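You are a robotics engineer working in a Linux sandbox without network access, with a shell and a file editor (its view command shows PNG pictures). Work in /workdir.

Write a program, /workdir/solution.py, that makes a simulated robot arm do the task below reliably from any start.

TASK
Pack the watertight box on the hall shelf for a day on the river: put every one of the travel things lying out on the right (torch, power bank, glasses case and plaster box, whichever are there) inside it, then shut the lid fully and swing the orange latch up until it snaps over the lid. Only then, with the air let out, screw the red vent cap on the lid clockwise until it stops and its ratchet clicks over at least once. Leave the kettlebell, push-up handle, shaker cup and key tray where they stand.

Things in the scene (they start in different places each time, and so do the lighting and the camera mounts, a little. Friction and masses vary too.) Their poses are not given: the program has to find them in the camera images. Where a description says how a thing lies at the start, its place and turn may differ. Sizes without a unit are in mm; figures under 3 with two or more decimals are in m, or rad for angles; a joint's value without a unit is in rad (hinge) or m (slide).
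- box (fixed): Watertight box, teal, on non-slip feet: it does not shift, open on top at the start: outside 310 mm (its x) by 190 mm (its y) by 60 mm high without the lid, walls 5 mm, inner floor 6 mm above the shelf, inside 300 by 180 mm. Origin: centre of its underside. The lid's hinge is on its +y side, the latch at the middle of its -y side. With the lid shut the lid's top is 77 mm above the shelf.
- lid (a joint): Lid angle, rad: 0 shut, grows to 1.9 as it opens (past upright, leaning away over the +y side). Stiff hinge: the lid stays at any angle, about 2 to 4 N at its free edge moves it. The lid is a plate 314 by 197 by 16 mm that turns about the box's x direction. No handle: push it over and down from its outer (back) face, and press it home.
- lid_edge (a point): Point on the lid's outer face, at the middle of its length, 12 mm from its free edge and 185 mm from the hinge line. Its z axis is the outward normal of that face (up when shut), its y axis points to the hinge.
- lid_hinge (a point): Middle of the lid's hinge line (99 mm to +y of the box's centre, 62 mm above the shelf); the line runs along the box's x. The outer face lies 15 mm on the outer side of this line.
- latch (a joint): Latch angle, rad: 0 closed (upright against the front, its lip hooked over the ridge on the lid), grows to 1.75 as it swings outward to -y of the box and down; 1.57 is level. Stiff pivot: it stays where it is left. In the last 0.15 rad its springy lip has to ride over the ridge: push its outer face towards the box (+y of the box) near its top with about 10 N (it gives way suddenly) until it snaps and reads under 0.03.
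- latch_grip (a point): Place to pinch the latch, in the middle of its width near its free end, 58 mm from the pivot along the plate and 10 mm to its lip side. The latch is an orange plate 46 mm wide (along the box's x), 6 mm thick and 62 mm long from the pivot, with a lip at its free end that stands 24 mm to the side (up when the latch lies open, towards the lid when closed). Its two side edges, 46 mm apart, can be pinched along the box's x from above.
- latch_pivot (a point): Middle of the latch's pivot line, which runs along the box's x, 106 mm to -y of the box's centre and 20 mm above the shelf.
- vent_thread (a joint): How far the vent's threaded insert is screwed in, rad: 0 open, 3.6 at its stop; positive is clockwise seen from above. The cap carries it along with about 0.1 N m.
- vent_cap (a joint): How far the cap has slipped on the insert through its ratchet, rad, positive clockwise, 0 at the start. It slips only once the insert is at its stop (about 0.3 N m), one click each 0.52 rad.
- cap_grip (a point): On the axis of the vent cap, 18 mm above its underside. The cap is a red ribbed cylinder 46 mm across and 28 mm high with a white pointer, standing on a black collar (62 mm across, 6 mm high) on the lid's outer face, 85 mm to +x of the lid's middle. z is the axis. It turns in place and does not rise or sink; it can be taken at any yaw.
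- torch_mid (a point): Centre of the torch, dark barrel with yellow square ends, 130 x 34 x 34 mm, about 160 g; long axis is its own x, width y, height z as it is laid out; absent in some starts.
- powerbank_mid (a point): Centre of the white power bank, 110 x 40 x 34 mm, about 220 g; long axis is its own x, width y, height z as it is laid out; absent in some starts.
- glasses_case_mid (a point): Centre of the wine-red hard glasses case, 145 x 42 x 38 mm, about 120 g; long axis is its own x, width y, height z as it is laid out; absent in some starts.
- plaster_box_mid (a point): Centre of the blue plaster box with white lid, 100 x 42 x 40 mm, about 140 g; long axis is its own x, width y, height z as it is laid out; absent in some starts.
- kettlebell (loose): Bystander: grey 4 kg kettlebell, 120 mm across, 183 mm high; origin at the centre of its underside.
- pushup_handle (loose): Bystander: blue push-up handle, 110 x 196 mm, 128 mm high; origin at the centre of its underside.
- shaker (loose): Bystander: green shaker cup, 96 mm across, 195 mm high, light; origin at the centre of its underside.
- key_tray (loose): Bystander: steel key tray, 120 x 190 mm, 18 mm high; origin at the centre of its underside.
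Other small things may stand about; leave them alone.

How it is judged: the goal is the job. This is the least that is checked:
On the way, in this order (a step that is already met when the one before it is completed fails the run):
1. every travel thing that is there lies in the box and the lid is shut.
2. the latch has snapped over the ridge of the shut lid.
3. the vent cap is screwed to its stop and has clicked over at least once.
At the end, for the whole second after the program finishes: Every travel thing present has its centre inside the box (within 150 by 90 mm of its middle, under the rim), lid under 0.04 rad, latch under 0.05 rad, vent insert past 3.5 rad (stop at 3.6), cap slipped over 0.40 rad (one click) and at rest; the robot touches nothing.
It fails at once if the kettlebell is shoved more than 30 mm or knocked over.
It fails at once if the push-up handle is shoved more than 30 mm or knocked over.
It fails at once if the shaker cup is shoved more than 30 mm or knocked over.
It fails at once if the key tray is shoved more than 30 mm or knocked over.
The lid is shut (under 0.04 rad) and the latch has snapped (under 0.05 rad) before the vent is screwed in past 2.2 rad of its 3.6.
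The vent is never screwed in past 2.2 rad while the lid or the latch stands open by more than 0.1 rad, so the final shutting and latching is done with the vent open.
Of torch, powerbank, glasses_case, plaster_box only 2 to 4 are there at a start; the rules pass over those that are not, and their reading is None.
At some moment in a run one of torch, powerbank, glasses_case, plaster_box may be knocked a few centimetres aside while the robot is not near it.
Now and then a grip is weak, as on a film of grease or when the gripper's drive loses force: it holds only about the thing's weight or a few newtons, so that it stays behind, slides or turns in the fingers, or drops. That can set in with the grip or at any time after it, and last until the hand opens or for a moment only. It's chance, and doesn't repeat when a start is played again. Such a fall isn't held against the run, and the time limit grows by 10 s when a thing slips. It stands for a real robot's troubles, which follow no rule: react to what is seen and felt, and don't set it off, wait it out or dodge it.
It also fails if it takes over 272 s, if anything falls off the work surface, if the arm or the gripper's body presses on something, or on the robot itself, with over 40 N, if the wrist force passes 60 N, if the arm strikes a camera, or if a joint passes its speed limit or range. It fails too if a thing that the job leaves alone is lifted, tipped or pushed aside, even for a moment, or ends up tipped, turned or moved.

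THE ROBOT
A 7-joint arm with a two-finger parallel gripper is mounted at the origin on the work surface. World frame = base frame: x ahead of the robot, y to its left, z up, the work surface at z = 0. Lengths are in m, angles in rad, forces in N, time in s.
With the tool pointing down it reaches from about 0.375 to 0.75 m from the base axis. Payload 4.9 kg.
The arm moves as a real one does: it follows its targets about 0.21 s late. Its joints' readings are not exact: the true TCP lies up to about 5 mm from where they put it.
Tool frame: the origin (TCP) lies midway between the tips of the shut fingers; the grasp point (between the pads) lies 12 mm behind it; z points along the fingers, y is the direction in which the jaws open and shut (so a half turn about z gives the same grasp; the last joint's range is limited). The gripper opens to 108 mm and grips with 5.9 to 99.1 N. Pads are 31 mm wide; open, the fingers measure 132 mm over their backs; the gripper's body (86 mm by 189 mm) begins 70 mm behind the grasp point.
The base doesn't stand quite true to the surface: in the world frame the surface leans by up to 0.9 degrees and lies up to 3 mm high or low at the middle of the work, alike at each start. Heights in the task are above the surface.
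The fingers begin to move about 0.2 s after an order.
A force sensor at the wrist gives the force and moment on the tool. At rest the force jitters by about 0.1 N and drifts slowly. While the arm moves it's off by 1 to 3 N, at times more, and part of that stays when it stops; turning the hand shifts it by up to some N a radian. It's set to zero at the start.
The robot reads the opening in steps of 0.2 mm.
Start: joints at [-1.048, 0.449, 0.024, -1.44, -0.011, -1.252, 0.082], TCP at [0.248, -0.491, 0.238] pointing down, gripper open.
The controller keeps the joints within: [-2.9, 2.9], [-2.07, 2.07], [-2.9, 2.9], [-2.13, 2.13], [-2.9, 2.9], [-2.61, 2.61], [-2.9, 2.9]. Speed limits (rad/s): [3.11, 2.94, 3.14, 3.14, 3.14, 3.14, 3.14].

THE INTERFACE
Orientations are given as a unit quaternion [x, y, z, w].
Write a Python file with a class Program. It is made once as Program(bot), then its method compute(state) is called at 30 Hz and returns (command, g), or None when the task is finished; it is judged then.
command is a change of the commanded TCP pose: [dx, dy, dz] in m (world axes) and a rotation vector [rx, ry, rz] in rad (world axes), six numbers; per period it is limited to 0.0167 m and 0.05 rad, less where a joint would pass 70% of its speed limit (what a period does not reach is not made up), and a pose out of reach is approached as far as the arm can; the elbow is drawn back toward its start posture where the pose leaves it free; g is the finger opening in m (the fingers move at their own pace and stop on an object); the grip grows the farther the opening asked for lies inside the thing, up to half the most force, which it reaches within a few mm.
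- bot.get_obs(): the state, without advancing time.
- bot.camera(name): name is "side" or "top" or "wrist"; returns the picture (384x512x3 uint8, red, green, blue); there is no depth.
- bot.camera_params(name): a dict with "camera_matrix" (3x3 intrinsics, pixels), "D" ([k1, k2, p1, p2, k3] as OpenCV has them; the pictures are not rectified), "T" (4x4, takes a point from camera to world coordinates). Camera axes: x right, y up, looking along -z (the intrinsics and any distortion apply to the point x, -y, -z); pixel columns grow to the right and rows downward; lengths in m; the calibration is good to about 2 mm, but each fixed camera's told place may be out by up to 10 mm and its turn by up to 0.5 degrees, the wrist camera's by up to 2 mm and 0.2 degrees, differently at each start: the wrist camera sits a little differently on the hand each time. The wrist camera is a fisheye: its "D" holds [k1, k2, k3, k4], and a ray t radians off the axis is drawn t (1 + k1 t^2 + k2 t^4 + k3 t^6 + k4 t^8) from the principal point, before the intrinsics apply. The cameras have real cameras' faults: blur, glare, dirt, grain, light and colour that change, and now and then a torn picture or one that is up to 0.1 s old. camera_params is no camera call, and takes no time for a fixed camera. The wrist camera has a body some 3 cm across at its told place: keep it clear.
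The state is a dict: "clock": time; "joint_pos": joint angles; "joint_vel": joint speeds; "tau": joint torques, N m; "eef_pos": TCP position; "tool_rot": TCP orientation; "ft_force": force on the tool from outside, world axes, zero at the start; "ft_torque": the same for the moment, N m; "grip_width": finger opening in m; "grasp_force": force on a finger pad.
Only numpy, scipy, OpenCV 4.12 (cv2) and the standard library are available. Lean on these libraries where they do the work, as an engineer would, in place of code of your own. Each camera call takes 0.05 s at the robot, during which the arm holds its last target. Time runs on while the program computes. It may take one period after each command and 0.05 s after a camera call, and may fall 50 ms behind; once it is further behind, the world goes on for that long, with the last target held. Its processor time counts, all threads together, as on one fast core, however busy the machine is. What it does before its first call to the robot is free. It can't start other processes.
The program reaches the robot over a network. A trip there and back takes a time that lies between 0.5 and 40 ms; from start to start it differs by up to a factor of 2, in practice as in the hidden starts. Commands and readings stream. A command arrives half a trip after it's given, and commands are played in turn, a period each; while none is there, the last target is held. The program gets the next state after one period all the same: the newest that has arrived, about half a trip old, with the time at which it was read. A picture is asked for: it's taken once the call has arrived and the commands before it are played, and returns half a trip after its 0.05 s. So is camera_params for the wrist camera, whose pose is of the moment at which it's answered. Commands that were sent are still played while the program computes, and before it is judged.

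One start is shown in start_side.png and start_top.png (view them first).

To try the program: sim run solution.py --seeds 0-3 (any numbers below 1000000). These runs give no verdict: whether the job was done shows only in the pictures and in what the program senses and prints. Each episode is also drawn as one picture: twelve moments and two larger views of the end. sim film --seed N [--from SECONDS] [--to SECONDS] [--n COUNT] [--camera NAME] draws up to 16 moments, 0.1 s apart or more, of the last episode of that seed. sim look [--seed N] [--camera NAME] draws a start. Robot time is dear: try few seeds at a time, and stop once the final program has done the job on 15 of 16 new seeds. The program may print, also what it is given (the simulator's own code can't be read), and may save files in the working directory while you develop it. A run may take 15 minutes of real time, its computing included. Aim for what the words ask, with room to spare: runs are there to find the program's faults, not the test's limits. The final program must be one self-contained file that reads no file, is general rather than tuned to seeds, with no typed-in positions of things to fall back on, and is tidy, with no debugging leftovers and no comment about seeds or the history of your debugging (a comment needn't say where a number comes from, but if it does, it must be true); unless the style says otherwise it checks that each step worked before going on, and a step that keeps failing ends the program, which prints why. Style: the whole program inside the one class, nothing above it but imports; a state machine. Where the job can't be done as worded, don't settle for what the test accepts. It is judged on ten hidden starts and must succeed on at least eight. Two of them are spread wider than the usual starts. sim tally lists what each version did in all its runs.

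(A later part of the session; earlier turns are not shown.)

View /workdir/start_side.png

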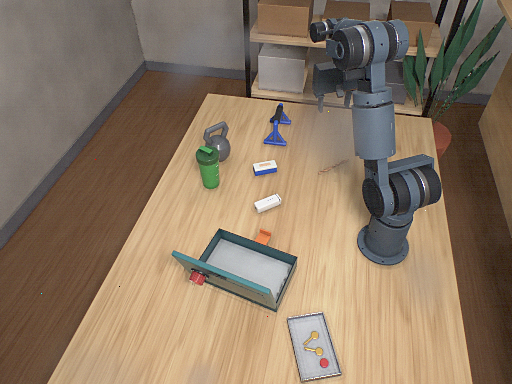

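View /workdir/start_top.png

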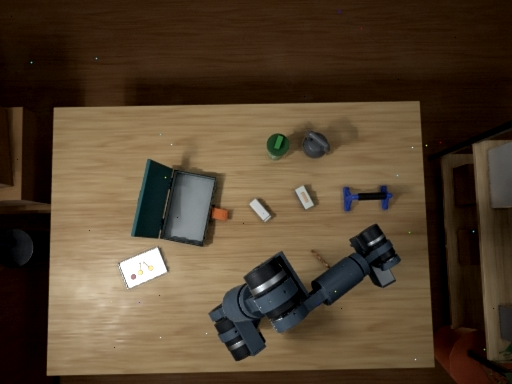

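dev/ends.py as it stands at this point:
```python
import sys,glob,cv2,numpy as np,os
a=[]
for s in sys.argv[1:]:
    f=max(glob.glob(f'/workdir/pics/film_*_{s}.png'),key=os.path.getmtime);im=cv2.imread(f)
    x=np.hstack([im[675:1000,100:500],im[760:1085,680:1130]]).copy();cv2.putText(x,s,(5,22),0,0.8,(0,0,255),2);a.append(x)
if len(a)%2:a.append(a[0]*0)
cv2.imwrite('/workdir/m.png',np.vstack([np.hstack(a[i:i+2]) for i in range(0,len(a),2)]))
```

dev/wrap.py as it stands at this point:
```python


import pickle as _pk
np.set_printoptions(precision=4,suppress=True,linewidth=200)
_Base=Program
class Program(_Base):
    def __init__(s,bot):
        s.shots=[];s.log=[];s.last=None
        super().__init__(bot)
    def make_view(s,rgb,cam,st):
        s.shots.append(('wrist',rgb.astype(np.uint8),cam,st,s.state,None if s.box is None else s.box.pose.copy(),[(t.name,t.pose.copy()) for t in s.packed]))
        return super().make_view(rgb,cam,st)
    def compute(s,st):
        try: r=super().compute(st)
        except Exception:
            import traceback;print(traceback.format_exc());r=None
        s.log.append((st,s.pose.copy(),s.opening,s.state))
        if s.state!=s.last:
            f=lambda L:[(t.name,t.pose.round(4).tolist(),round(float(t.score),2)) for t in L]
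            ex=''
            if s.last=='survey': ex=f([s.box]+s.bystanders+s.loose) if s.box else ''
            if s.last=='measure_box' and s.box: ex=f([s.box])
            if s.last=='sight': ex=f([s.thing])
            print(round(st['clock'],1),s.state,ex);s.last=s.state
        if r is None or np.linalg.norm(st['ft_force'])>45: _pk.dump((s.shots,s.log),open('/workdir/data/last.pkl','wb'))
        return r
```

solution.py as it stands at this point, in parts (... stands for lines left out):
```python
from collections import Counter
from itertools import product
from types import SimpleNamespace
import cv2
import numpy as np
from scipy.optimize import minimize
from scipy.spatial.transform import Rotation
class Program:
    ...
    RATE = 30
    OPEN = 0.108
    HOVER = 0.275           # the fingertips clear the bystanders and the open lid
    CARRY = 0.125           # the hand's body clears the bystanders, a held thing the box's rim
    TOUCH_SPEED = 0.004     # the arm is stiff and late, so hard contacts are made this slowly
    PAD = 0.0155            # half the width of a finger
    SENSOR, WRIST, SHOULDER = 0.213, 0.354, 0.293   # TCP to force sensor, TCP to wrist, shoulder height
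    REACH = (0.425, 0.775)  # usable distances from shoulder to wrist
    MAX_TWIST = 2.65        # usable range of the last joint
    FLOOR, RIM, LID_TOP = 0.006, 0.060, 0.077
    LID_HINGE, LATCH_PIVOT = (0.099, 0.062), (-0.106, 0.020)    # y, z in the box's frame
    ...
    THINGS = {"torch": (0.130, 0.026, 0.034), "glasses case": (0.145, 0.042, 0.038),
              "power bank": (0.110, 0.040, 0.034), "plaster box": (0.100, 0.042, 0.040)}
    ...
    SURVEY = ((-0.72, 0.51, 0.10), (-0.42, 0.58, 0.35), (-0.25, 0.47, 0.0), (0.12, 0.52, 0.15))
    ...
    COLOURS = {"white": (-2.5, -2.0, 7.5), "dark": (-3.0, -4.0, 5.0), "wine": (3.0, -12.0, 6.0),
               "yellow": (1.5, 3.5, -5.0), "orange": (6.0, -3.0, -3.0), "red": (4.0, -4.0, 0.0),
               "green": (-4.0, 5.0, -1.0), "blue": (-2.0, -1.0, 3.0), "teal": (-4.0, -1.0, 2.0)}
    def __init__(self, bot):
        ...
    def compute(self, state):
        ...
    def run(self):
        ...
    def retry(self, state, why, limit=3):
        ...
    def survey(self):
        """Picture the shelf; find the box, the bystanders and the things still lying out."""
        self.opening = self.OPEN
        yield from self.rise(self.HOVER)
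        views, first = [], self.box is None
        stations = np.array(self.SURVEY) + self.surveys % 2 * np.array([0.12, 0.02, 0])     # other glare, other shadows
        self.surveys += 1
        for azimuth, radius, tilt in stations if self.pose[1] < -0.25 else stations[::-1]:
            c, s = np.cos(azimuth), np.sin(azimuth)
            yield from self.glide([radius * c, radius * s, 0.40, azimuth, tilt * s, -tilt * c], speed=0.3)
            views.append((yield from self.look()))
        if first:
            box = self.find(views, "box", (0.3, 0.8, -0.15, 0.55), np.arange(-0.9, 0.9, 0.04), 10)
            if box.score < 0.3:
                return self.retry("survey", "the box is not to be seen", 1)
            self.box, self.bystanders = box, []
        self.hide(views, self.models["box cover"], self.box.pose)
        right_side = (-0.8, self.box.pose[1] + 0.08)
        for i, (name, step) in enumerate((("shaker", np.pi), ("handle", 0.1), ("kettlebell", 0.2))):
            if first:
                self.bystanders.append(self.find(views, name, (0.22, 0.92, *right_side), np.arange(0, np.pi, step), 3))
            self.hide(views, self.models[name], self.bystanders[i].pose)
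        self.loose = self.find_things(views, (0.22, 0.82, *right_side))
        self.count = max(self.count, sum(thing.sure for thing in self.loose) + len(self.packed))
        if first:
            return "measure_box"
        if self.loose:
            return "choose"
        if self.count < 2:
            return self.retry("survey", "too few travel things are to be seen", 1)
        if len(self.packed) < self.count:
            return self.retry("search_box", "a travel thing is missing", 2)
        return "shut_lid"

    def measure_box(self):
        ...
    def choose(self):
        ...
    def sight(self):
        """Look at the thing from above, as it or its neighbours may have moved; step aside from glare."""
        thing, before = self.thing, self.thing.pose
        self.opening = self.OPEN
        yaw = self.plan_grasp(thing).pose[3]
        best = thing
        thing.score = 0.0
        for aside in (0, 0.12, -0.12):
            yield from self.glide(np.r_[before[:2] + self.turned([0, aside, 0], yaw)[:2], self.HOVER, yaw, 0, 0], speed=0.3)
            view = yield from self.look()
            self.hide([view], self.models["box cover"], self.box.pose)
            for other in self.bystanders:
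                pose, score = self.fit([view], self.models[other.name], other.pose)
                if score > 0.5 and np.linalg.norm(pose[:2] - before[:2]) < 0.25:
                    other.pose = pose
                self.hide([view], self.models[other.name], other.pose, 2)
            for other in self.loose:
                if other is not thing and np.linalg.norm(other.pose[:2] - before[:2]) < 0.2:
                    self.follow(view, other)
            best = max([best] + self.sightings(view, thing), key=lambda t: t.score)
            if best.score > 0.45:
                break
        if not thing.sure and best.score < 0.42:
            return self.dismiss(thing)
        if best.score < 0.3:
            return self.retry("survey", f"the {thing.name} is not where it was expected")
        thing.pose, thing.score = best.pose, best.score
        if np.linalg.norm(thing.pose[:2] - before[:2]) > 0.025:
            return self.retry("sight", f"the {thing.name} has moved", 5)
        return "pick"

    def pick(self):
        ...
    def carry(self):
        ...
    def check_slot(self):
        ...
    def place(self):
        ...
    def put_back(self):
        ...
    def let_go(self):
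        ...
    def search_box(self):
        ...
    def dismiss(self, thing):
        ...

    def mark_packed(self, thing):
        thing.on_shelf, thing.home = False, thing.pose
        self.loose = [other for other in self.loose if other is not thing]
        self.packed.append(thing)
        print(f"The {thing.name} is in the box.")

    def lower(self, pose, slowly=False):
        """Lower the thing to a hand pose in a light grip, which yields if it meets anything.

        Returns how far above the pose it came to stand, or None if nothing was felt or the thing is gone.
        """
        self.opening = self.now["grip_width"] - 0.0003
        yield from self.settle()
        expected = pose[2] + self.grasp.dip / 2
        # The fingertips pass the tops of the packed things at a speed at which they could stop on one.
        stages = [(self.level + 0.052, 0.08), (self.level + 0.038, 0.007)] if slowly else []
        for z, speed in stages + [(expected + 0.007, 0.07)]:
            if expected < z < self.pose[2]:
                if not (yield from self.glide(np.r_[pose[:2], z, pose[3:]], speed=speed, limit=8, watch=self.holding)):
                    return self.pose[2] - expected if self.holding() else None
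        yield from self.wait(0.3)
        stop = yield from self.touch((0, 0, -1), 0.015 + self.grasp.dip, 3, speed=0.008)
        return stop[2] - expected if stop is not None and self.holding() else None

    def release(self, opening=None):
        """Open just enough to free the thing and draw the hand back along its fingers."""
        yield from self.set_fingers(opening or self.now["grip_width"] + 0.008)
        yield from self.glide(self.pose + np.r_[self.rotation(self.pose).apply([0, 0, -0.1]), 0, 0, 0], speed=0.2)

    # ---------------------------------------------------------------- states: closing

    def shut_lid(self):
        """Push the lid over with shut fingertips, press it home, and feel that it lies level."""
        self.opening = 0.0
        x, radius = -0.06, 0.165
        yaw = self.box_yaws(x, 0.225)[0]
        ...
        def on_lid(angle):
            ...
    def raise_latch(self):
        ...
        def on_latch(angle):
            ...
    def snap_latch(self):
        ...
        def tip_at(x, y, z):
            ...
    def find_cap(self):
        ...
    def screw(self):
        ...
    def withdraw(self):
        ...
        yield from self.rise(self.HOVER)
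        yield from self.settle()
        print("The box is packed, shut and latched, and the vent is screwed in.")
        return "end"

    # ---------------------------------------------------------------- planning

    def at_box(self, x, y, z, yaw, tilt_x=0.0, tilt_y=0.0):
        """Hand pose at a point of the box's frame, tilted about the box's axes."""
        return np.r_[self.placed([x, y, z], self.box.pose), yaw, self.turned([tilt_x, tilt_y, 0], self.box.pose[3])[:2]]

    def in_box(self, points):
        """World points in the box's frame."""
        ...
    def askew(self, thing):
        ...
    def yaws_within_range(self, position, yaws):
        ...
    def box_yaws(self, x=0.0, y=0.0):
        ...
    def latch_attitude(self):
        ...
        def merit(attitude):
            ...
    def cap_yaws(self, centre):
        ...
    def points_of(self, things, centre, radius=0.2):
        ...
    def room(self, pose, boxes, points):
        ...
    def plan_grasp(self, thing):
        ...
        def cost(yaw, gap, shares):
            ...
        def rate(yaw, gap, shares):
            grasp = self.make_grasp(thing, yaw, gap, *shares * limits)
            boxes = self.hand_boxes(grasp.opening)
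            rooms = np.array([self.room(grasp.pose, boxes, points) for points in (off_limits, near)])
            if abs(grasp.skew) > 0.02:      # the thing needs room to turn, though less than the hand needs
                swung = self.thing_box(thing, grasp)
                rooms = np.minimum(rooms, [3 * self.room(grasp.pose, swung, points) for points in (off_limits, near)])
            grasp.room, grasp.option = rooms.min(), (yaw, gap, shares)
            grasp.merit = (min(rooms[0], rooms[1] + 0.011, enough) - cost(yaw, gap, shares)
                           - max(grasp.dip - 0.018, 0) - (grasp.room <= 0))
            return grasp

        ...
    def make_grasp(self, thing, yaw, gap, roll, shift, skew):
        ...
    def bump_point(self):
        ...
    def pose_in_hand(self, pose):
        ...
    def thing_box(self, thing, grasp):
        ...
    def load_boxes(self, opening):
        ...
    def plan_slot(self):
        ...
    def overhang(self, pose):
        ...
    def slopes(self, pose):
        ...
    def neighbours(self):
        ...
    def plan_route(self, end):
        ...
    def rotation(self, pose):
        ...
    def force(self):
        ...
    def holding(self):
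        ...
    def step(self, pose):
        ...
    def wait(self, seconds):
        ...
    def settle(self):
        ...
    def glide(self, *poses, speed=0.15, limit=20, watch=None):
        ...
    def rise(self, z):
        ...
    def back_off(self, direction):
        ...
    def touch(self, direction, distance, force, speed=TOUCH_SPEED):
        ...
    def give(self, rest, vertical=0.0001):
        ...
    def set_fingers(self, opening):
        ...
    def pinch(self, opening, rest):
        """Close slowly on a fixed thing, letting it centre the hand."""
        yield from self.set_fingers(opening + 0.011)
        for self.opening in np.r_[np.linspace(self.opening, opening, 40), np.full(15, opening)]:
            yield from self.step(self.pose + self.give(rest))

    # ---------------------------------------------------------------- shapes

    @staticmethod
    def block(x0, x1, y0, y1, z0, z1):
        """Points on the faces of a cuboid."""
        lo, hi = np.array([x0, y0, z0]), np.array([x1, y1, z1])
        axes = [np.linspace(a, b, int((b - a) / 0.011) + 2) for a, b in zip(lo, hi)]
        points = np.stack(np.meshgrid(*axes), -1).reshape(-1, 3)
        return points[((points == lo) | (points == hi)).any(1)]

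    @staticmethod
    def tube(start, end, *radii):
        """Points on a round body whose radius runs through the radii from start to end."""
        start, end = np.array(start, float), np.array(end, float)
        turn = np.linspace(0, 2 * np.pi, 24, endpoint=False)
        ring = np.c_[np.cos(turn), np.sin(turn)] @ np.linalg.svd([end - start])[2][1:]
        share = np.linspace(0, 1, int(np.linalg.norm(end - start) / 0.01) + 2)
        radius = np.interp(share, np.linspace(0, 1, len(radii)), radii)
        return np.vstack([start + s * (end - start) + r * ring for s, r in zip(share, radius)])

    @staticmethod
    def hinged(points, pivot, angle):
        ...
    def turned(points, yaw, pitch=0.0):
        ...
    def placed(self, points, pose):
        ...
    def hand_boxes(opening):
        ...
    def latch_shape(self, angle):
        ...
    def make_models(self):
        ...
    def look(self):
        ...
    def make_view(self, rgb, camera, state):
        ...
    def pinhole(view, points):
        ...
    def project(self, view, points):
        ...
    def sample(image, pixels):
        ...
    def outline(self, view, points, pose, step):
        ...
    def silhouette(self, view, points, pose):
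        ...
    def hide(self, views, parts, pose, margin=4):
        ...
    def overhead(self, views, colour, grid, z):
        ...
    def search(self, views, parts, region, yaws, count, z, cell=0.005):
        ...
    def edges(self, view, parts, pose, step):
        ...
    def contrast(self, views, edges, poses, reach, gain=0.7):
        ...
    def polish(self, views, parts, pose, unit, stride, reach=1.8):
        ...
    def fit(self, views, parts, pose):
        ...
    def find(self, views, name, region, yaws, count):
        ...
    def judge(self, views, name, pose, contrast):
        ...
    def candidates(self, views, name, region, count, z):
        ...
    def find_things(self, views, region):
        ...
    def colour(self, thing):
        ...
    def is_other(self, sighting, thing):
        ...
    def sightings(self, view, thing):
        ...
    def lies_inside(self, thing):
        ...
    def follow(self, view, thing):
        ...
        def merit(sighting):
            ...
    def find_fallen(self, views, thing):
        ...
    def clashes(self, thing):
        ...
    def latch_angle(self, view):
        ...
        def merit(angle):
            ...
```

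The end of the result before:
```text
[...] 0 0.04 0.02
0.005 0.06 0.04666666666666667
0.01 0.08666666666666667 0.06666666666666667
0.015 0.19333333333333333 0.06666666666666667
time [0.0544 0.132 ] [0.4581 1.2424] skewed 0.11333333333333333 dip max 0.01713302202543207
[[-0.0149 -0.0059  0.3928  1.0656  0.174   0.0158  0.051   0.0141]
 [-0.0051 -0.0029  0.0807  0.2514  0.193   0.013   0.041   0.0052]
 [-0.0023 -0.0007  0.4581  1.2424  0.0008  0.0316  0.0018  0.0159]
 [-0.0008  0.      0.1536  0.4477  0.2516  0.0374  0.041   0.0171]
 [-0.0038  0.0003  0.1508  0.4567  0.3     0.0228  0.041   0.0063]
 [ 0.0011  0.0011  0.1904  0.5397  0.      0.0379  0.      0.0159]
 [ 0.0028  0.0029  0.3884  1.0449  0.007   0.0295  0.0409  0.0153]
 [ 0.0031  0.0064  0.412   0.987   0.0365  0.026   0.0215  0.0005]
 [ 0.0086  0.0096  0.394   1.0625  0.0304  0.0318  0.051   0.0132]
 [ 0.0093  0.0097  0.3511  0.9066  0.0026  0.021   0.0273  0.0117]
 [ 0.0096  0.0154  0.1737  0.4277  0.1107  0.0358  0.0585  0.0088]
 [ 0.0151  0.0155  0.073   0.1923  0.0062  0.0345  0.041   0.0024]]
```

```bash
cd /workdir && python3 - <<'EOF'
s=open('solution.py').read()
a='(min(rooms[0], rooms[1] + 0.011, enough)'
assert s.count(a)==1
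s=s.replace(a,'(min(2 * rooms[0] - enough, rooms[1] + 0.011, enough)')
open('solution.py','w').write(s)
EOF
python3 dev/mc.py; awk 'length>130{print FILENAME": "FNR": "length}' solution.py;  sim run solution.py --seeds 116
```

```text
0.6415805816650391 namespace(pose=array([ 0.6536, -0.434 ,  0.016 ,  0.0755,  0.3167,  0.0239]), opening=np.float64(0.06748383085424613), dip=np.float64(0.009710601948834214), low=0.004, depth=np.float64(0.003462618185591025), skew=np.float64(0.1590487901675681), shift=np.float64(0.028764819914774437), turn=np.float64(3.141592653589793), room=np.float32(0.020010034), option=(np.float64(-0.08359265358979329), 0.011, array([-0.8823, -0.7016,  0.5302])), merit=np.float64(0.005514731879640137))
[array([ 0.6671, -0.3747,  0.1613])]
namespace(pose=array([ 0.6523, -0.4339,  0.0162,  0.0903,  0.3271,  0.0296]), opening=np.float64(0.06805856088276467), dip=np.float64(0.009914591933159052), low=0.004, depth=np.float64(0.0032596694946559054), skew=np.float64(0.17390288451399216), shift=np.float64(0.027443971093570562), turn=np.float64(3.141592653589793), room=np.float32(0.019942647), option=(np.float64(-0.08359265358979329), 0.011, array([-0.9124, -0.6694,  0.5797])), merit=np.float64(0.004901557696976505))
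0 0.04 0.02
0.005 0.06 0.04
0.01 0.08666666666666667 0.04666666666666667
0.015 0.19333333333333333 0.05333333333333334
time [0.0563 0.1498] [0.476  1.2697] skewed 0.14 dip max 0.017135916024772886
[[-0.0149 -0.0058  0.3895  1.0909  0.1787  0.0158  0.051   0.0141]
 [-0.0051 -0.0012  0.0881  0.2647  0.1382  0.013   0.041   0.0163]
 [-0.0023 -0.0007  0.476   1.2697  0.0006  0.0316  0.0018  0.0159]
 [-0.0008  0.      0.166   0.4533  0.252   0.0374  0.041   0.0171]
 [-0.0038  0.0003  0.1588  0.489   0.3     0.0228  0.041   0.0063]
 [ 0.0028  0.0029  0.4037  1.0832  0.0002  0.0295  0.041   0.0155]
 [ 0.0011  0.0062  0.1984  0.603   0.1293  0.0379  0.0316  0.0166]
 [ 0.0086  0.0123  0.4075  1.1253  0.1841  0.0318  0.051   0.0094]
 [ 0.0096  0.0157  0.1814  0.5555  0.1286  0.0358  0.0585  0.0085]
 [ 0.0093  0.0164  0.3689  1.0178  0.3     0.021   0.0273  0.0148]
 [ 0.016   0.0165  0.0499  0.2552  0.0024  0.0227  0.0358  0.0003]
 [ 0.0169  0.0171  0.2646  0.6877  0.0099  0.0456  0.0104  0.0156]]
seed 116: ran (148.58 s, 7.27 s of it while the program computed)
  peaks (forces smoothed over 0.04 s; joint_speed as a share of its limit): {'wrist_N': 25.6, 'joint_speed': 0.67}
  printed:
    The torch is in the box.
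    The glasses case is in the box.
    Trying again: the power bank has moved.
    Trying again: the power bank did not go down as expected.
    The power bank is in the box.
    The box is packed, shut and latched, and the vent is screwed in.
seed 116 drawn, picture: /workdir/pics/film_52_116.png
1 run
```

```bash
cd /workdir && sim tally | tail -3; sim film --seed 116 --from 61 --to 84 --n 16 --camera wrist; cp $(ls -t pics/part_*_116.png | head -1) m.png
```

View /workdir/m.png

```text
version 12, solution.py: 12 runs, on seeds 106-117; peak wrist force 27 N, highest fall 0 mm, largest shift of a thing to be left alone 2 mm
version 13, dev/run.py: 1 runs, on seeds 116; peak wrist force 10 N, highest fall 0 mm, largest shift of a thing to be left alone 2 mm
version 14, solution.py as it stands: 1 runs, on seeds 116; peak wrist force 26 N, highest fall 81 mm, largest shift of a thing to be left alone 0 mm
picture: /workdir/pics/part_4_116.png
```

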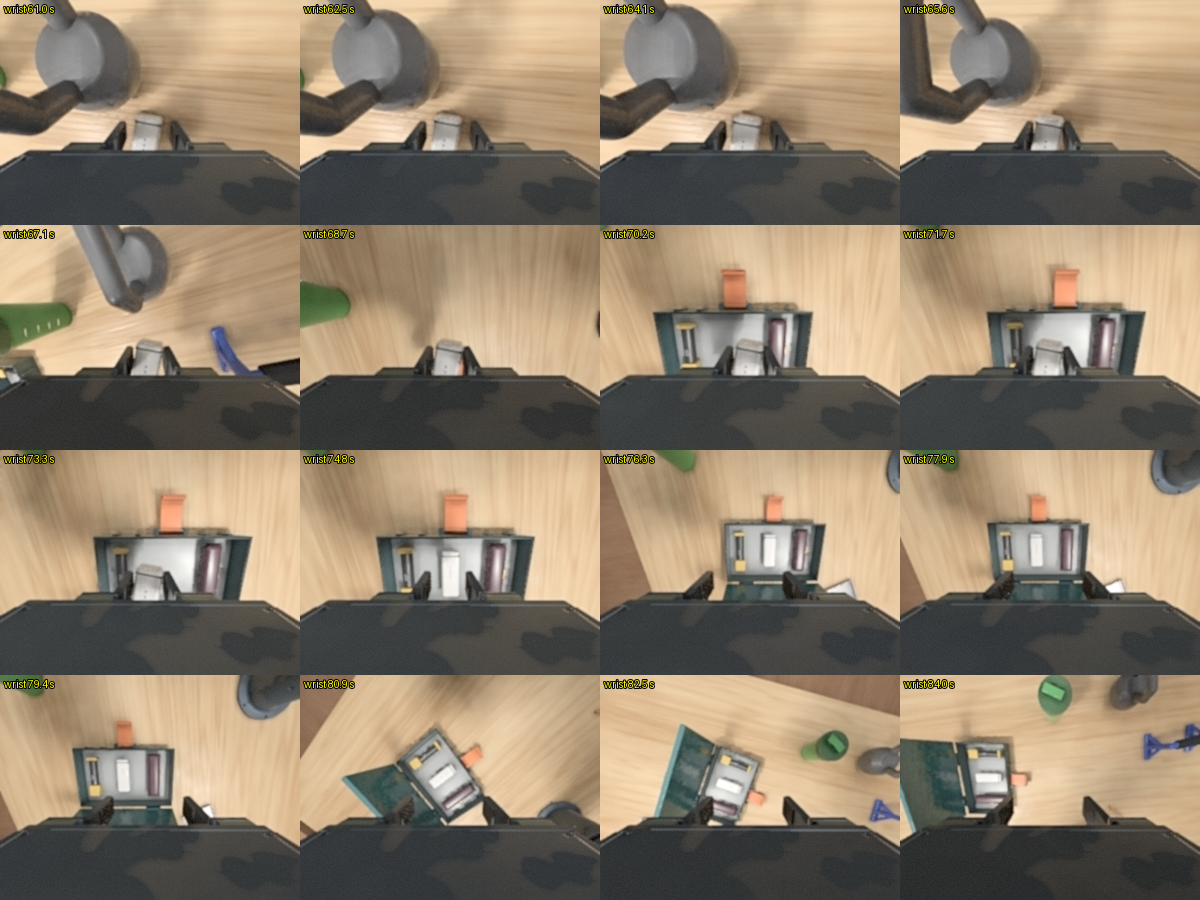

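```bash
cd /workdir && python3 - <<'EOF'
import pickle,glob,numpy as np
for f in sorted(glob.glob('data/r*.pkl')):
    try: sh,log=pickle.load(open(f,'rb'))
    except Exception as e: print(f,e);continue
    out=[]
    for a,b in zip(log,log[1:]):
        if len(a)>3 and a[3]=='pick' and b[3]=='carry': out.append((round(a[2]+0.014,4),round(a[0]['grip_width'],4),round(float(np.hypot(*a[1][4:])),2)))
    print(f,out)
EOF
```

```text
data/r1.pkl [(0.042, 0.0418, 0.0), (0.042, 0.0418, 0.18), (0.04, 0.0436, 0.36)]
data/r116.pkl [(0.026, 0.0258, 0.0), (0.042, 0.0428, 0.09)]
data/r13.pkl [(0.042, 0.0418, 0.0), (0.026, 0.0337, 0.0), (0.04, 0.0401, 0.0)]
data/r24.pkl [(0.026, 0.0258, 0.0), (0.042, 0.042, 0.0), (0.04, 0.0399, 0.0)]
data/r26.pkl [(0.028, 0.0258, 0.0), (0.042, 0.0418, 0.0), (0.04, 0.0398, 0.0), (0.042, 0.0418, 0.0)]
data/r4.pkl [(0.044, 0.0418, 0.0), (0.042, 0.0398, 0.0), (0.03, 0.0264, 0.09)]
```

```bash
cd /workdir && python3 - <<'EOF'
s=open('solution.py').read()
i=s.index('    def lower(self, pose, slowly=False):');j=s.index('    def release(self')
s=s[:i]+'''    def lower(self, pose, slowly=False):
        """Lower the thing to a hand pose in a light grip, which yields if it meets anything.

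        A thing held by its edges would drop from a light grip, so it is held firmly and creeps down instead.
        Returns how far above the pose it came to stand, or None if nothing was felt or the thing is gone.
        """
        if self.now["grip_width"] > self.THINGS[self.thing.name][1] + 0.0005:
            expected = pose[2] + self.overhang(self.grasp.pose)
            stages, force = [(expected + self.RIM, 0.08)], 4
        else:
            self.opening = self.now["grip_width"] - 0.0003
            expected = pose[2] + self.grasp.dip / 2
            # The fingertips pass the tops of the packed things at a speed at which they could stop on one.
            passing = [(self.level + 0.052, 0.08), (self.level + 0.038, 0.007)] if slowly else []
            stages, force = passing + [(expected + 0.007, 0.07)], 3
        yield from self.settle()
        for z, speed in stages:
            if expected < z < self.pose[2]:
                if not (yield from self.glide(np.r_[pose[:2], z, pose[3:]], speed=speed, limit=8, watch=self.holding)):
                    return self.pose[2] - expected if self.holding() else None
        yield from self.wait(0.3)
        stop = yield from self.touch((0, 0, -1), self.pose[2] - pose[2] + 0.008 + self.grasp.dip / 2, force, speed=0.008)
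        return stop[2] - expected if stop is not None and self.holding() else None

'''+s[j:]
open('solution.py','w').write(s)
EOF
sim run solution.py --seeds 116; sim tally | tail -1; sim film --seed 116 --from 71 --to 89 --n 8 --camera wrist; cp $(ls -t pics/part_*_116.png | head -1) m.png
```

View /workdir/m.png

```text
seed 116: ran (155.99 s, 6.05 s of it while the program computed)
  peaks (forces smoothed over 0.04 s; joint_speed as a share of its limit): {'wrist_N': 25.39, 'joint_speed': 0.67}
  printed:
    The torch is in the box.
    The glasses case is in the box.
    Trying again: the power bank has moved.
    The power bank is in the box.
    The box is packed, shut and latched, and the vent is screwed in.
seed 116 drawn, picture: /workdir/pics/film_53_116.png
1 run
version 15, solution.py as it stands: 1 runs, on seeds 116; peak wrist force 25 N, highest fall 0 mm, largest shift of a thing to be left alone 0 mm
picture: /workdir/pics/part_5_116.png
```

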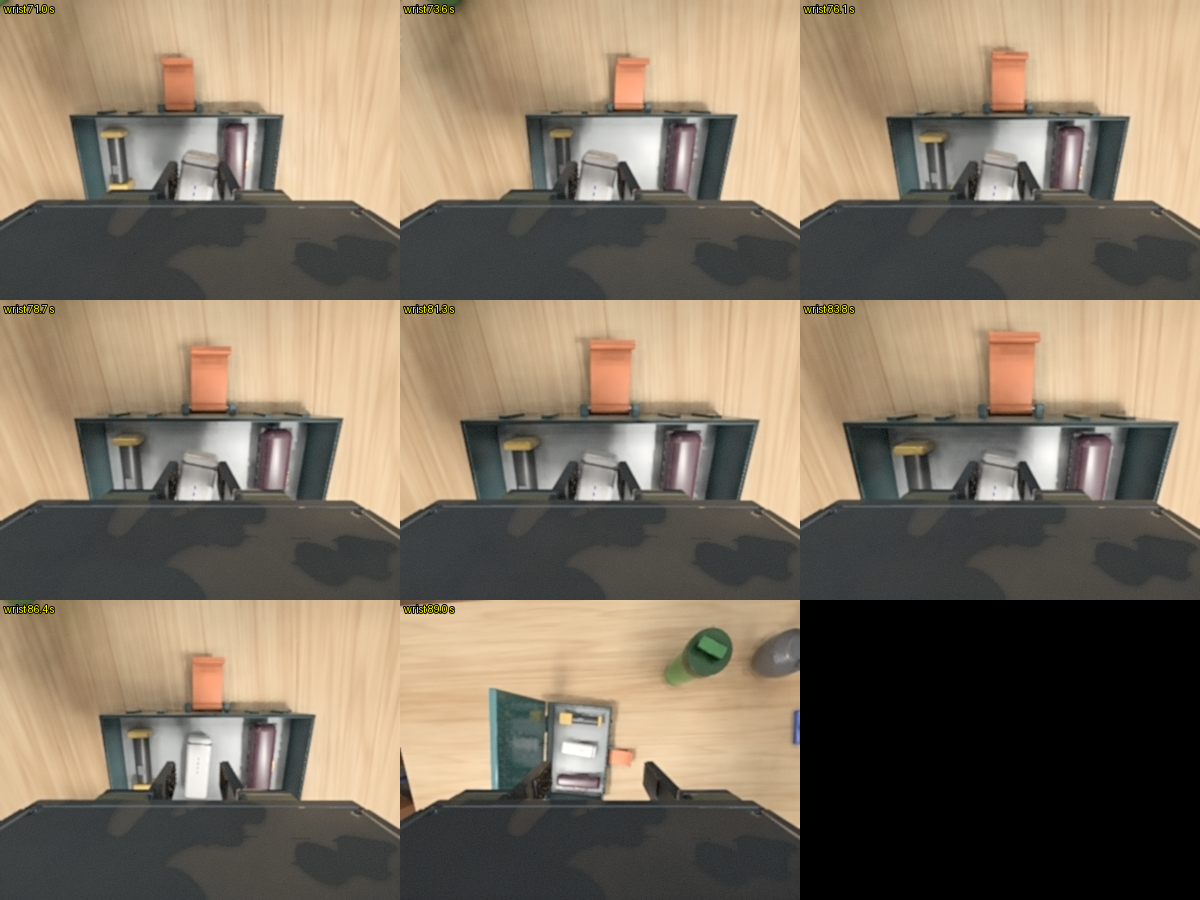

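```bash
cd /workdir && sim run solution.py --seeds 118-121 | grep -v drawn; sim tally | tail -1; python3 dev/ends.py 118 119 120 121
```

View /workdir/m.png

```text
seed 118: ran (179.32 s, 6.02 s of it while the program computed)
  peaks (forces smoothed over 0.04 s; joint_speed as a share of its limit): {'wrist_N': 24.66, 'joint_speed': 0.59}
  printed:
    The glasses case is in the box.
    Trying again: the plaster box slipped from the fingers.
    Trying again: the plaster box is not where it was expected.
    Trying again: the plaster box is not where it was expected.
    Trying again: the plaster box is not where it was expected.
    The plaster box is in the box.
    The box is packed, shut and latched, and the vent is screwed in.
seed 119: ran (165.02 s, 4.89 s of it while the program computed)
  peaks (forces smoothed over 0.04 s; joint_speed as a share of its limit): {'wrist_N': 28.68, 'joint_speed': 0.61}
  printed:
    The glasses case is in the box.
    The torch is in the box.
    The power bank is in the box.
    The plaster box is in the box.
    The box is packed, shut and latched, and the vent is screwed in.
seed 120: ran (117.56 s, 3.22 s of it while the program computed)
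  peaks (forces smoothed over 0.04 s; joint_speed as a share of its limit): {'wrist_N': 24.13, 'joint_speed': 0.52}
  printed:
    The power bank is in the box.
    The torch is in the box.
    The box is packed, shut and latched, and the vent is screwed in.
seed 121: ran (115.65 s, 3.04 s of it while the program computed)
  peaks (forces smoothed over 0.04 s; joint_speed as a share of its limit): {'wrist_N': 24.33, 'joint_speed': 0.56}
  printed:
    The torch is in the box.
    The power bank is in the box.
    The box is packed, shut and latched, and the vent is screwed in.
4 run
version 15, solution.py as it stands: 5 runs, on seeds 116,118-121; peak wrist force 29 N, highest fall 0 mm, largest shift of a thing to be left alone 0 mm
```

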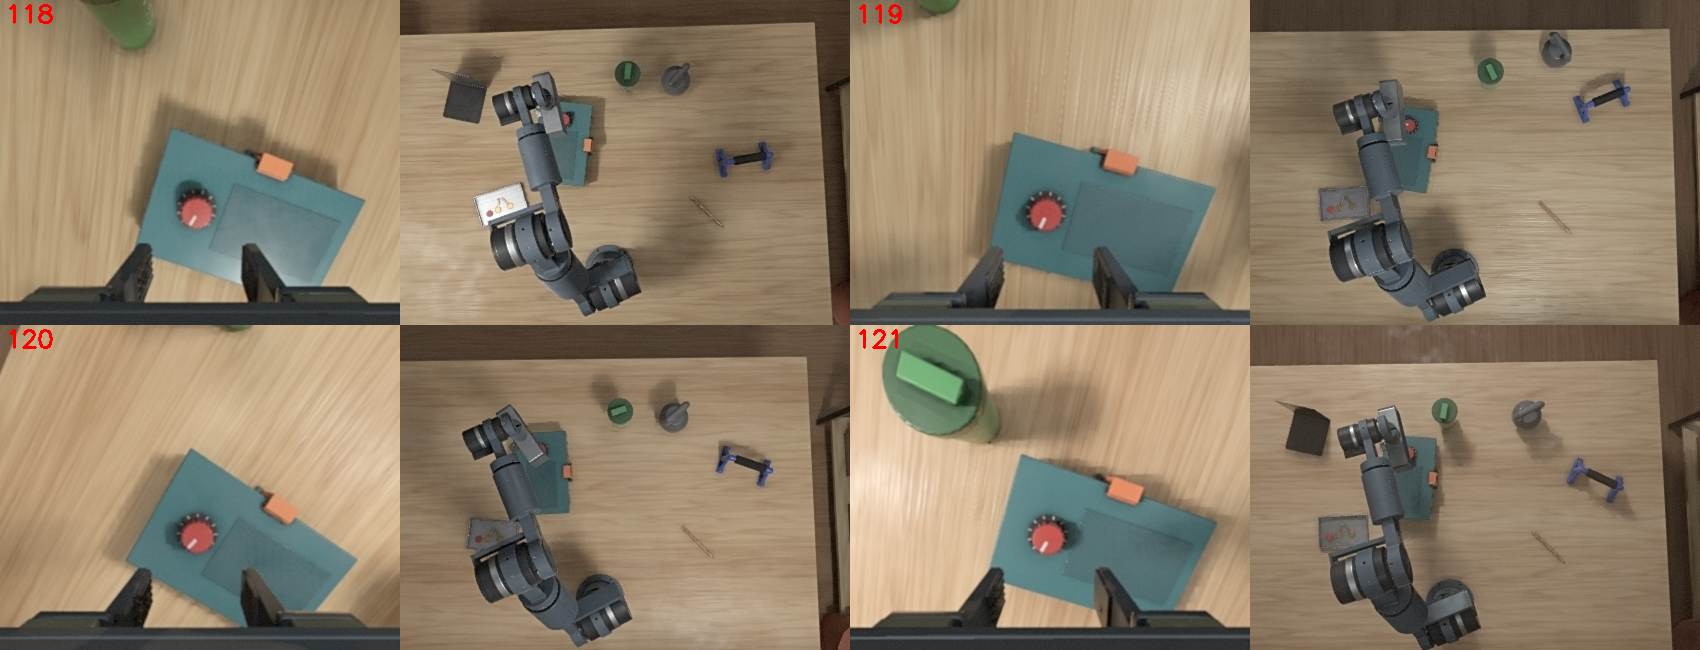

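```bash
cd /workdir && sim film --seed 118 --from 31 --to 106 --n 16 --camera wrist; cp $(ls -t pics/part_*_118.png | head -1) m.png; sim film --seed 118 --from 32 --to 54 --n 16 --camera wrist; cp $(ls -t pics/part_*_118.png | head -1) m2.png
```

View /workdir/m.png

View /workdir/m2.png

```text
picture: /workdir/pics/part_6_118.png
picture: /workdir/pics/part_7_118.png
```

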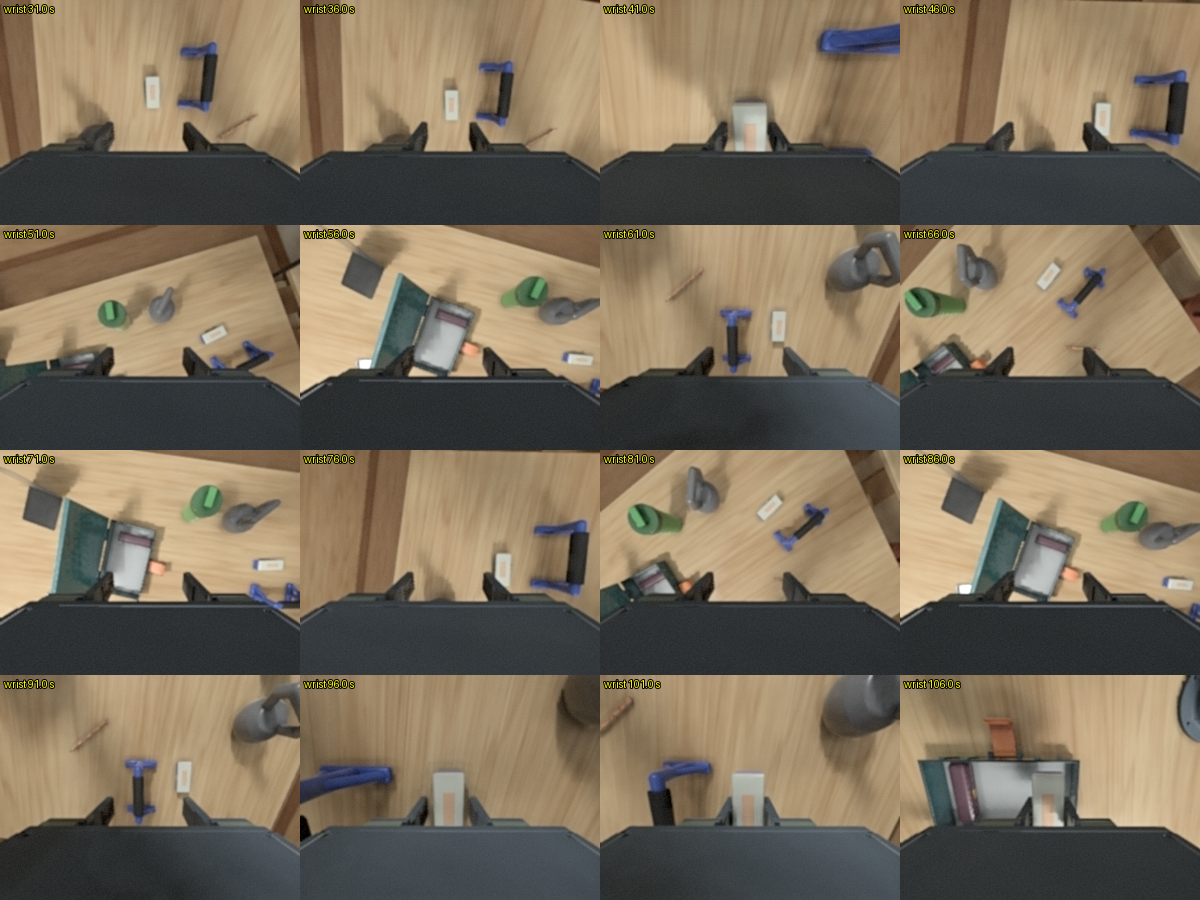

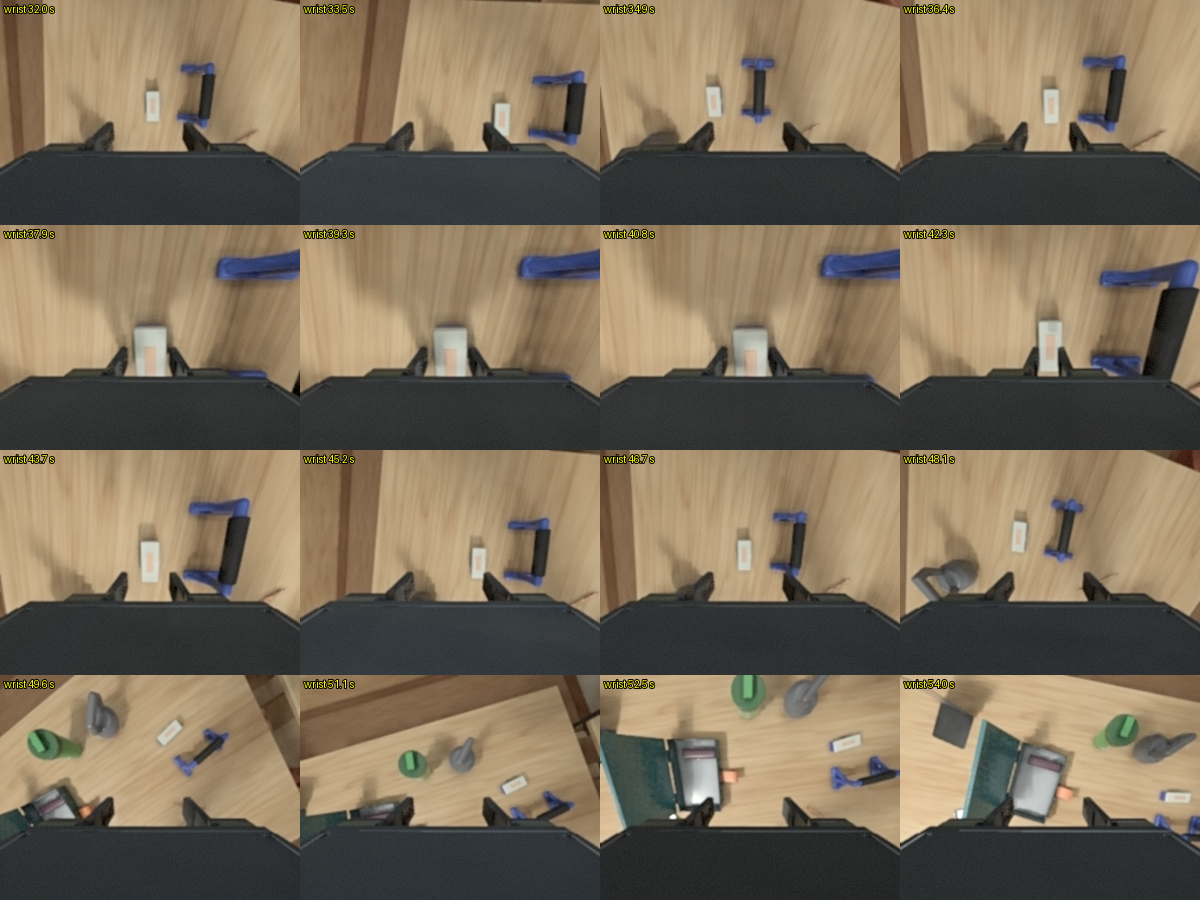

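```bash
cd /workdir && cat solution.py dev/wrap.py | sed 's/^        s.log.append((st,/        if s.state=="pick" and s.thing.name=="plaster box": r=None\n&/' > dev/run.py && sim run dev/run.py --seeds 118 && mv data/last.pkl data/r118.pkl && cat > dev/k118.py <<'EOF'
import pickle,numpy as np,sys,cv2
sys.path.insert(0,'/workdir')
import solution
from types import SimpleNamespace as N
np.set_printoptions(precision=4,suppress=True,linewidth=220)
sh,log=pickle.load(open('/workdir/data/r118.pkl','rb'))
class B:
    def get_obs(s): return log[0][0]
p=solution.Program(B())
V=[p.make_view(s[1].astype(float),s[2],s[3]) for s in sh]
T=p.find_things(V[:4],(0.22,0.82,-0.8,0.0));t=[t for t in T if t.name=='plaster box'][0];print(t)
ims=[]
for i,(s,v) in enumerate(zip(sh,V)):
    if i in (4,5): continue
    pose,sc=p.fit([v],p.models[t.name],t.pose);j=p.judge([v],t.name,pose,sc);print(i,s[4],pose,round(sc,2),round(j.score,2))
    if i in (0,1,6,7,8,2):
        im=cv2.resize(s[1][...,::-1],None,fx=6,fy=6,interpolation=cv2.INTER_CUBIC)
        g=v.relief@np.float32(p.COLOURS['white']);g=cv2.resize(cv2.cvtColor(np.uint8(np.clip(128+60*g,0,255)),cv2.COLOR_GRAY2BGR),None,fx=6,fy=6)
        o=[]
        for m in (im,g):
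            px=p.project(v,p.placed(p.outline(v,p.models[t.name][0][1],pose,2),pose));cv2.polylines(m,[np.int32((px+0.5)*6)],True,(0,0,255))
            c=p.project(v,p.placed([[0,0,0.02]],pose))[0]*6
            o.append(cv2.getRectSubPix(m,(300,460),tuple(map(float,c))))
        ims.append(np.vstack(o))
cv2.imwrite('/workdir/m.png',np.hstack(ims))
EOF
python3 dev/k118.py
```

View /workdir/m.png

```text
seed 118: ran (36.4 s, 2.21 s of it while the program computed)
  peaks (forces smoothed over 0.04 s; joint_speed as a share of its limit): {'wrist_N': 7.74, 'joint_speed': 0.59}
  printed:
    0.0 survey 
    7.2 measure_box [('box', [0.4947, 0.1598, 0.0, -0.1287, 0.0], 0.46), ('shaker', [0.7326, -0.0948, 0.0, 0.0482, 0.0], 0.45), ('handle', [0.4091, -0.5396, 0.0, 0.1315, 0.0], 0.66), ('kettlebell', [0.7216, -0.2812, 0.0, 2.3576, 0.0], 0.56), ('glasses case', [0.4661, -0.2312, 0.0, 2.2999, 0.0], 0.86), ('plaster box', [0.5479, -0.4766, 0.0, 1.7333, 0.0], 0.71)]
    12.5 sight [('box', [0.4971, 0.1621, 0.0, -0.1255, 0.0], 0.46)]
    15.0 pick [('glasses case', [0.4661, -0.231, 0.0, 2.3009, 0.0], 0.75)]
    21.4 carry 
    23.5 place 
    The glasses case is in the box.
    28.3 choose 
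    29.1 sight 
    34.8 pick [('plaster box', [0.5493, -0.4735, 0.0021, 1.7285, 0.0], 0.38)]
seed 118 drawn, picture: /workdir/pics/film_58_118.png
1 run
namespace(name='plaster box', pose=array([ 0.5479, -0.4766,  0.    ,  1.7333,  0.    ]), score=np.float64(0.707215748183315), on_shelf=True, sure=np.True_)
0 survey [ 0.5483 -0.4766  0.      1.7416  0.    ] 0.2 0.3
1 survey [ 0.5488 -0.4767  0.      1.7462  0.    ] 0.7 0.66
2 survey [ 0.548  -0.4771  0.      1.7412  0.    ] 0.72 0.66
3 survey [ 0.546  -0.4776  0.      1.6763  0.    ] 0.58 0.5
6 sight [ 0.5518 -0.4745  0.      1.8447  0.    ] 0.07 0.12
7 sight [ 0.5488 -0.4736  0.      1.7244  0.    ] 0.42 0.39
8 sight [ 0.5473 -0.476   0.      1.7519  0.    ] 0.2 0.31
```

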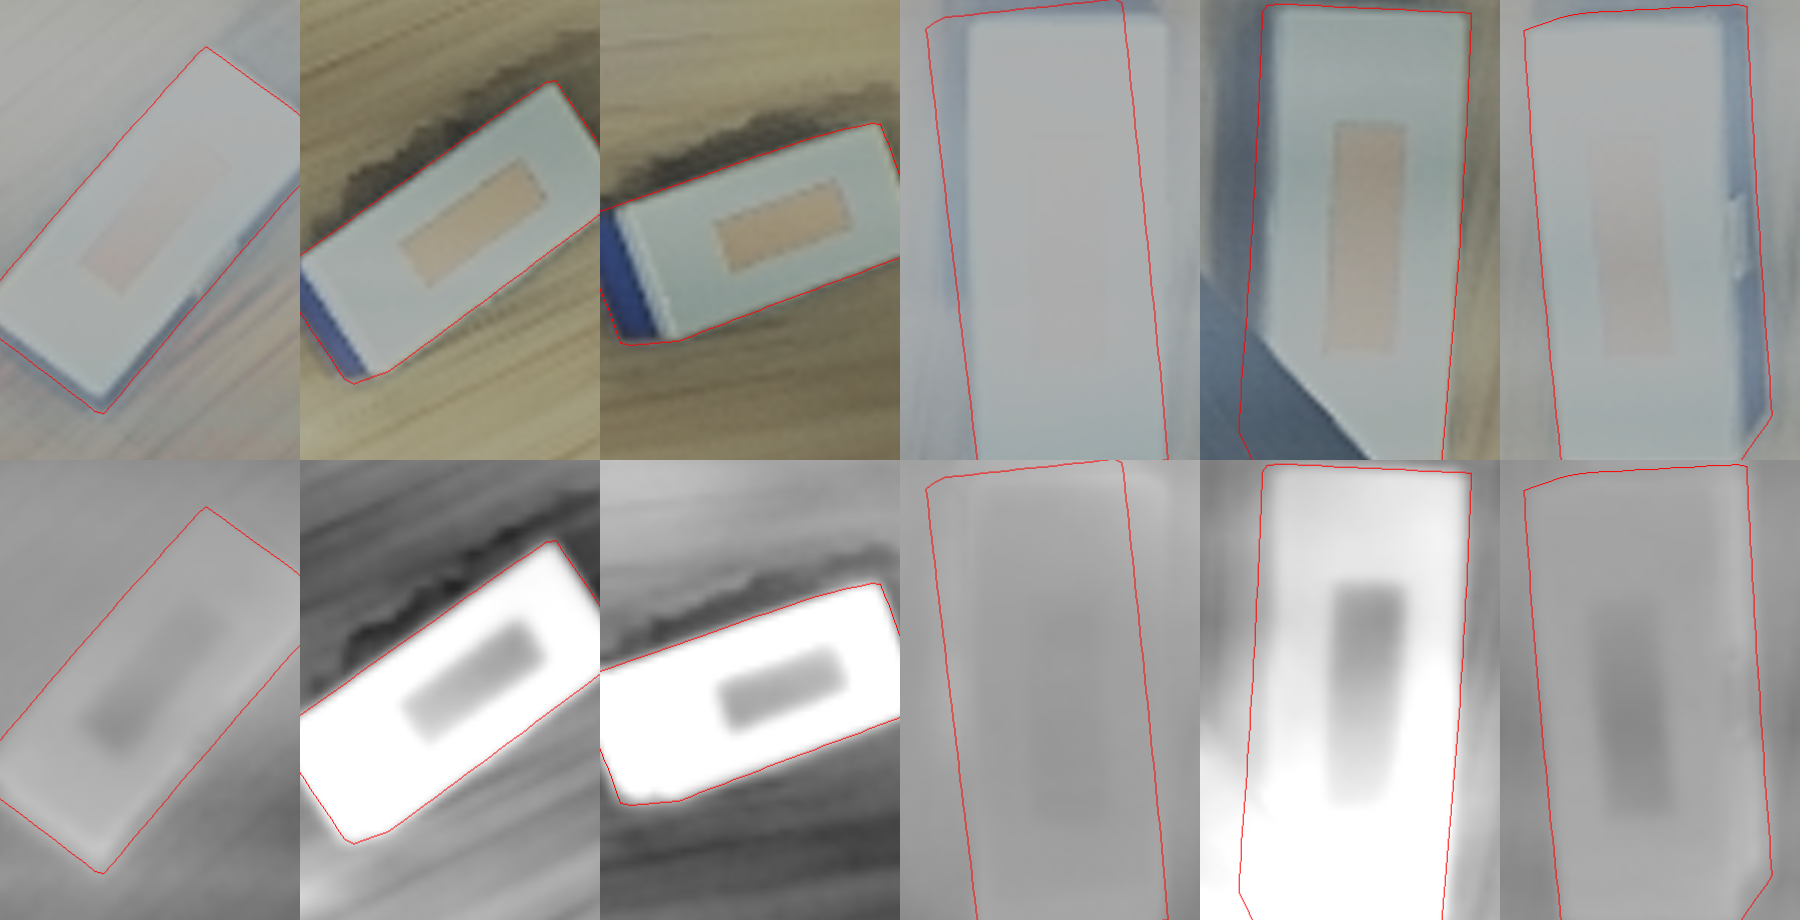

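```bash
cd /workdir && cp solution.py dev/v15.py && python3 - <<'EOF'
s=open('solution.py').read()
def rep(a,b):
    global s
    assert s.count(a)==1,(s.count(a),a)
    s=s.replace(a,b)
rep('''        for azimuth, radius, tilt in stations if self.pose[1] < -0.25 else stations[::-1]:
            c, s = np.cos(azimuth), np.sin(azimuth)
            yield from self.glide([radius * c, radius * s, 0.40, azimuth, tilt * s, -tilt * c], speed=0.3)
''','''        for station in stations if self.pose[1] < -0.25 else stations[::-1]:
            yield from self.glide(self.at_station(*station), speed=0.3)
''')
rep('''        for aside in (0, 0.12, -0.12):
            yield from self.glide(np.r_[before[:2] + self.turned([0, aside, 0], yaw)[:2], self.HOVER, yaw, 0, 0], speed=0.3)
''','''        above = [np.r_[before[:2] + self.turned([0, aside, 0], yaw)[:2], self.HOVER, yaw, 0, 0] for aside in (0, 0.12, -0.12)]
        for viewpoint in above + [self.at_station(*station) for station in self.SURVEY]:
            yield from self.glide(viewpoint, speed=0.3)
''')
rep('may have moved; step aside from glare."""','may have moved; in glare, from aside or afar."""')
rep('''    def at_box(self, x, y, z, yaw''','''    @staticmethod
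    def at_station(azimuth, radius, tilt):
        """Hand pose for a picture of the whole shelf."""
        c, s = np.cos(azimuth), np.sin(azimuth)
        return np.array([radius * c, radius * s, 0.40, azimuth, tilt * s, -tilt * c])

    def at_box(self, x, y, z, yaw''')
open('solution.py','w').write(s)
EOF
awk 'length>130{print FILENAME": "FNR": "length}' solution.py
cat solution.py dev/wrap.py | sed 's/^        s.log.append((st,/        if s.state=="place" and s.thing.name=="plaster box": r=None\n&/' > dev/run.py && sim run dev/run.py --seeds 118
```

```text
seed 118: ran (50.06 s, 2.39 s of it while the program computed)
  peaks (forces smoothed over 0.04 s; joint_speed as a share of its limit): {'wrist_N': 7.75, 'joint_speed': 0.59}
  printed:
    0.0 survey 
    7.2 measure_box [('box', [0.4947, 0.1598, 0.0, -0.1287, 0.0], 0.46), ('shaker', [0.7326, -0.0948, 0.0, 0.0482, 0.0], 0.45), ('handle', [0.4091, -0.5396, 0.0, 0.1315, 0.0], 0.66), ('kettlebell', [0.7216, -0.2812, 0.0, 2.3576, 0.0], 0.56), ('glasses case', [0.4661, -0.2312, 0.0, 2.2999, 0.0], 0.86), ('plaster box', [0.5479, -0.4766, 0.0, 1.7333, 0.0], 0.71)]
    12.4 sight [('box', [0.497, 0.1615, 0.0, -0.1245, 0.0], 0.46)]
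    15.0 pick [('glasses case', [0.4662, -0.231, 0.0, 2.2989, 0.0], 0.75)]
    21.3 carry 
    23.5 place 
    The glasses case is in the box.
    28.2 choose 
    29.1 sight 
    36.8 pick [('plaster box', [0.5484, -0.4768, 0.0021, 1.7386, 0.0], 0.66)]
    45.1 carry 
    48.8 place 
seed 118 drawn, picture: /workdir/pics/film_59_118.png
1 run
```

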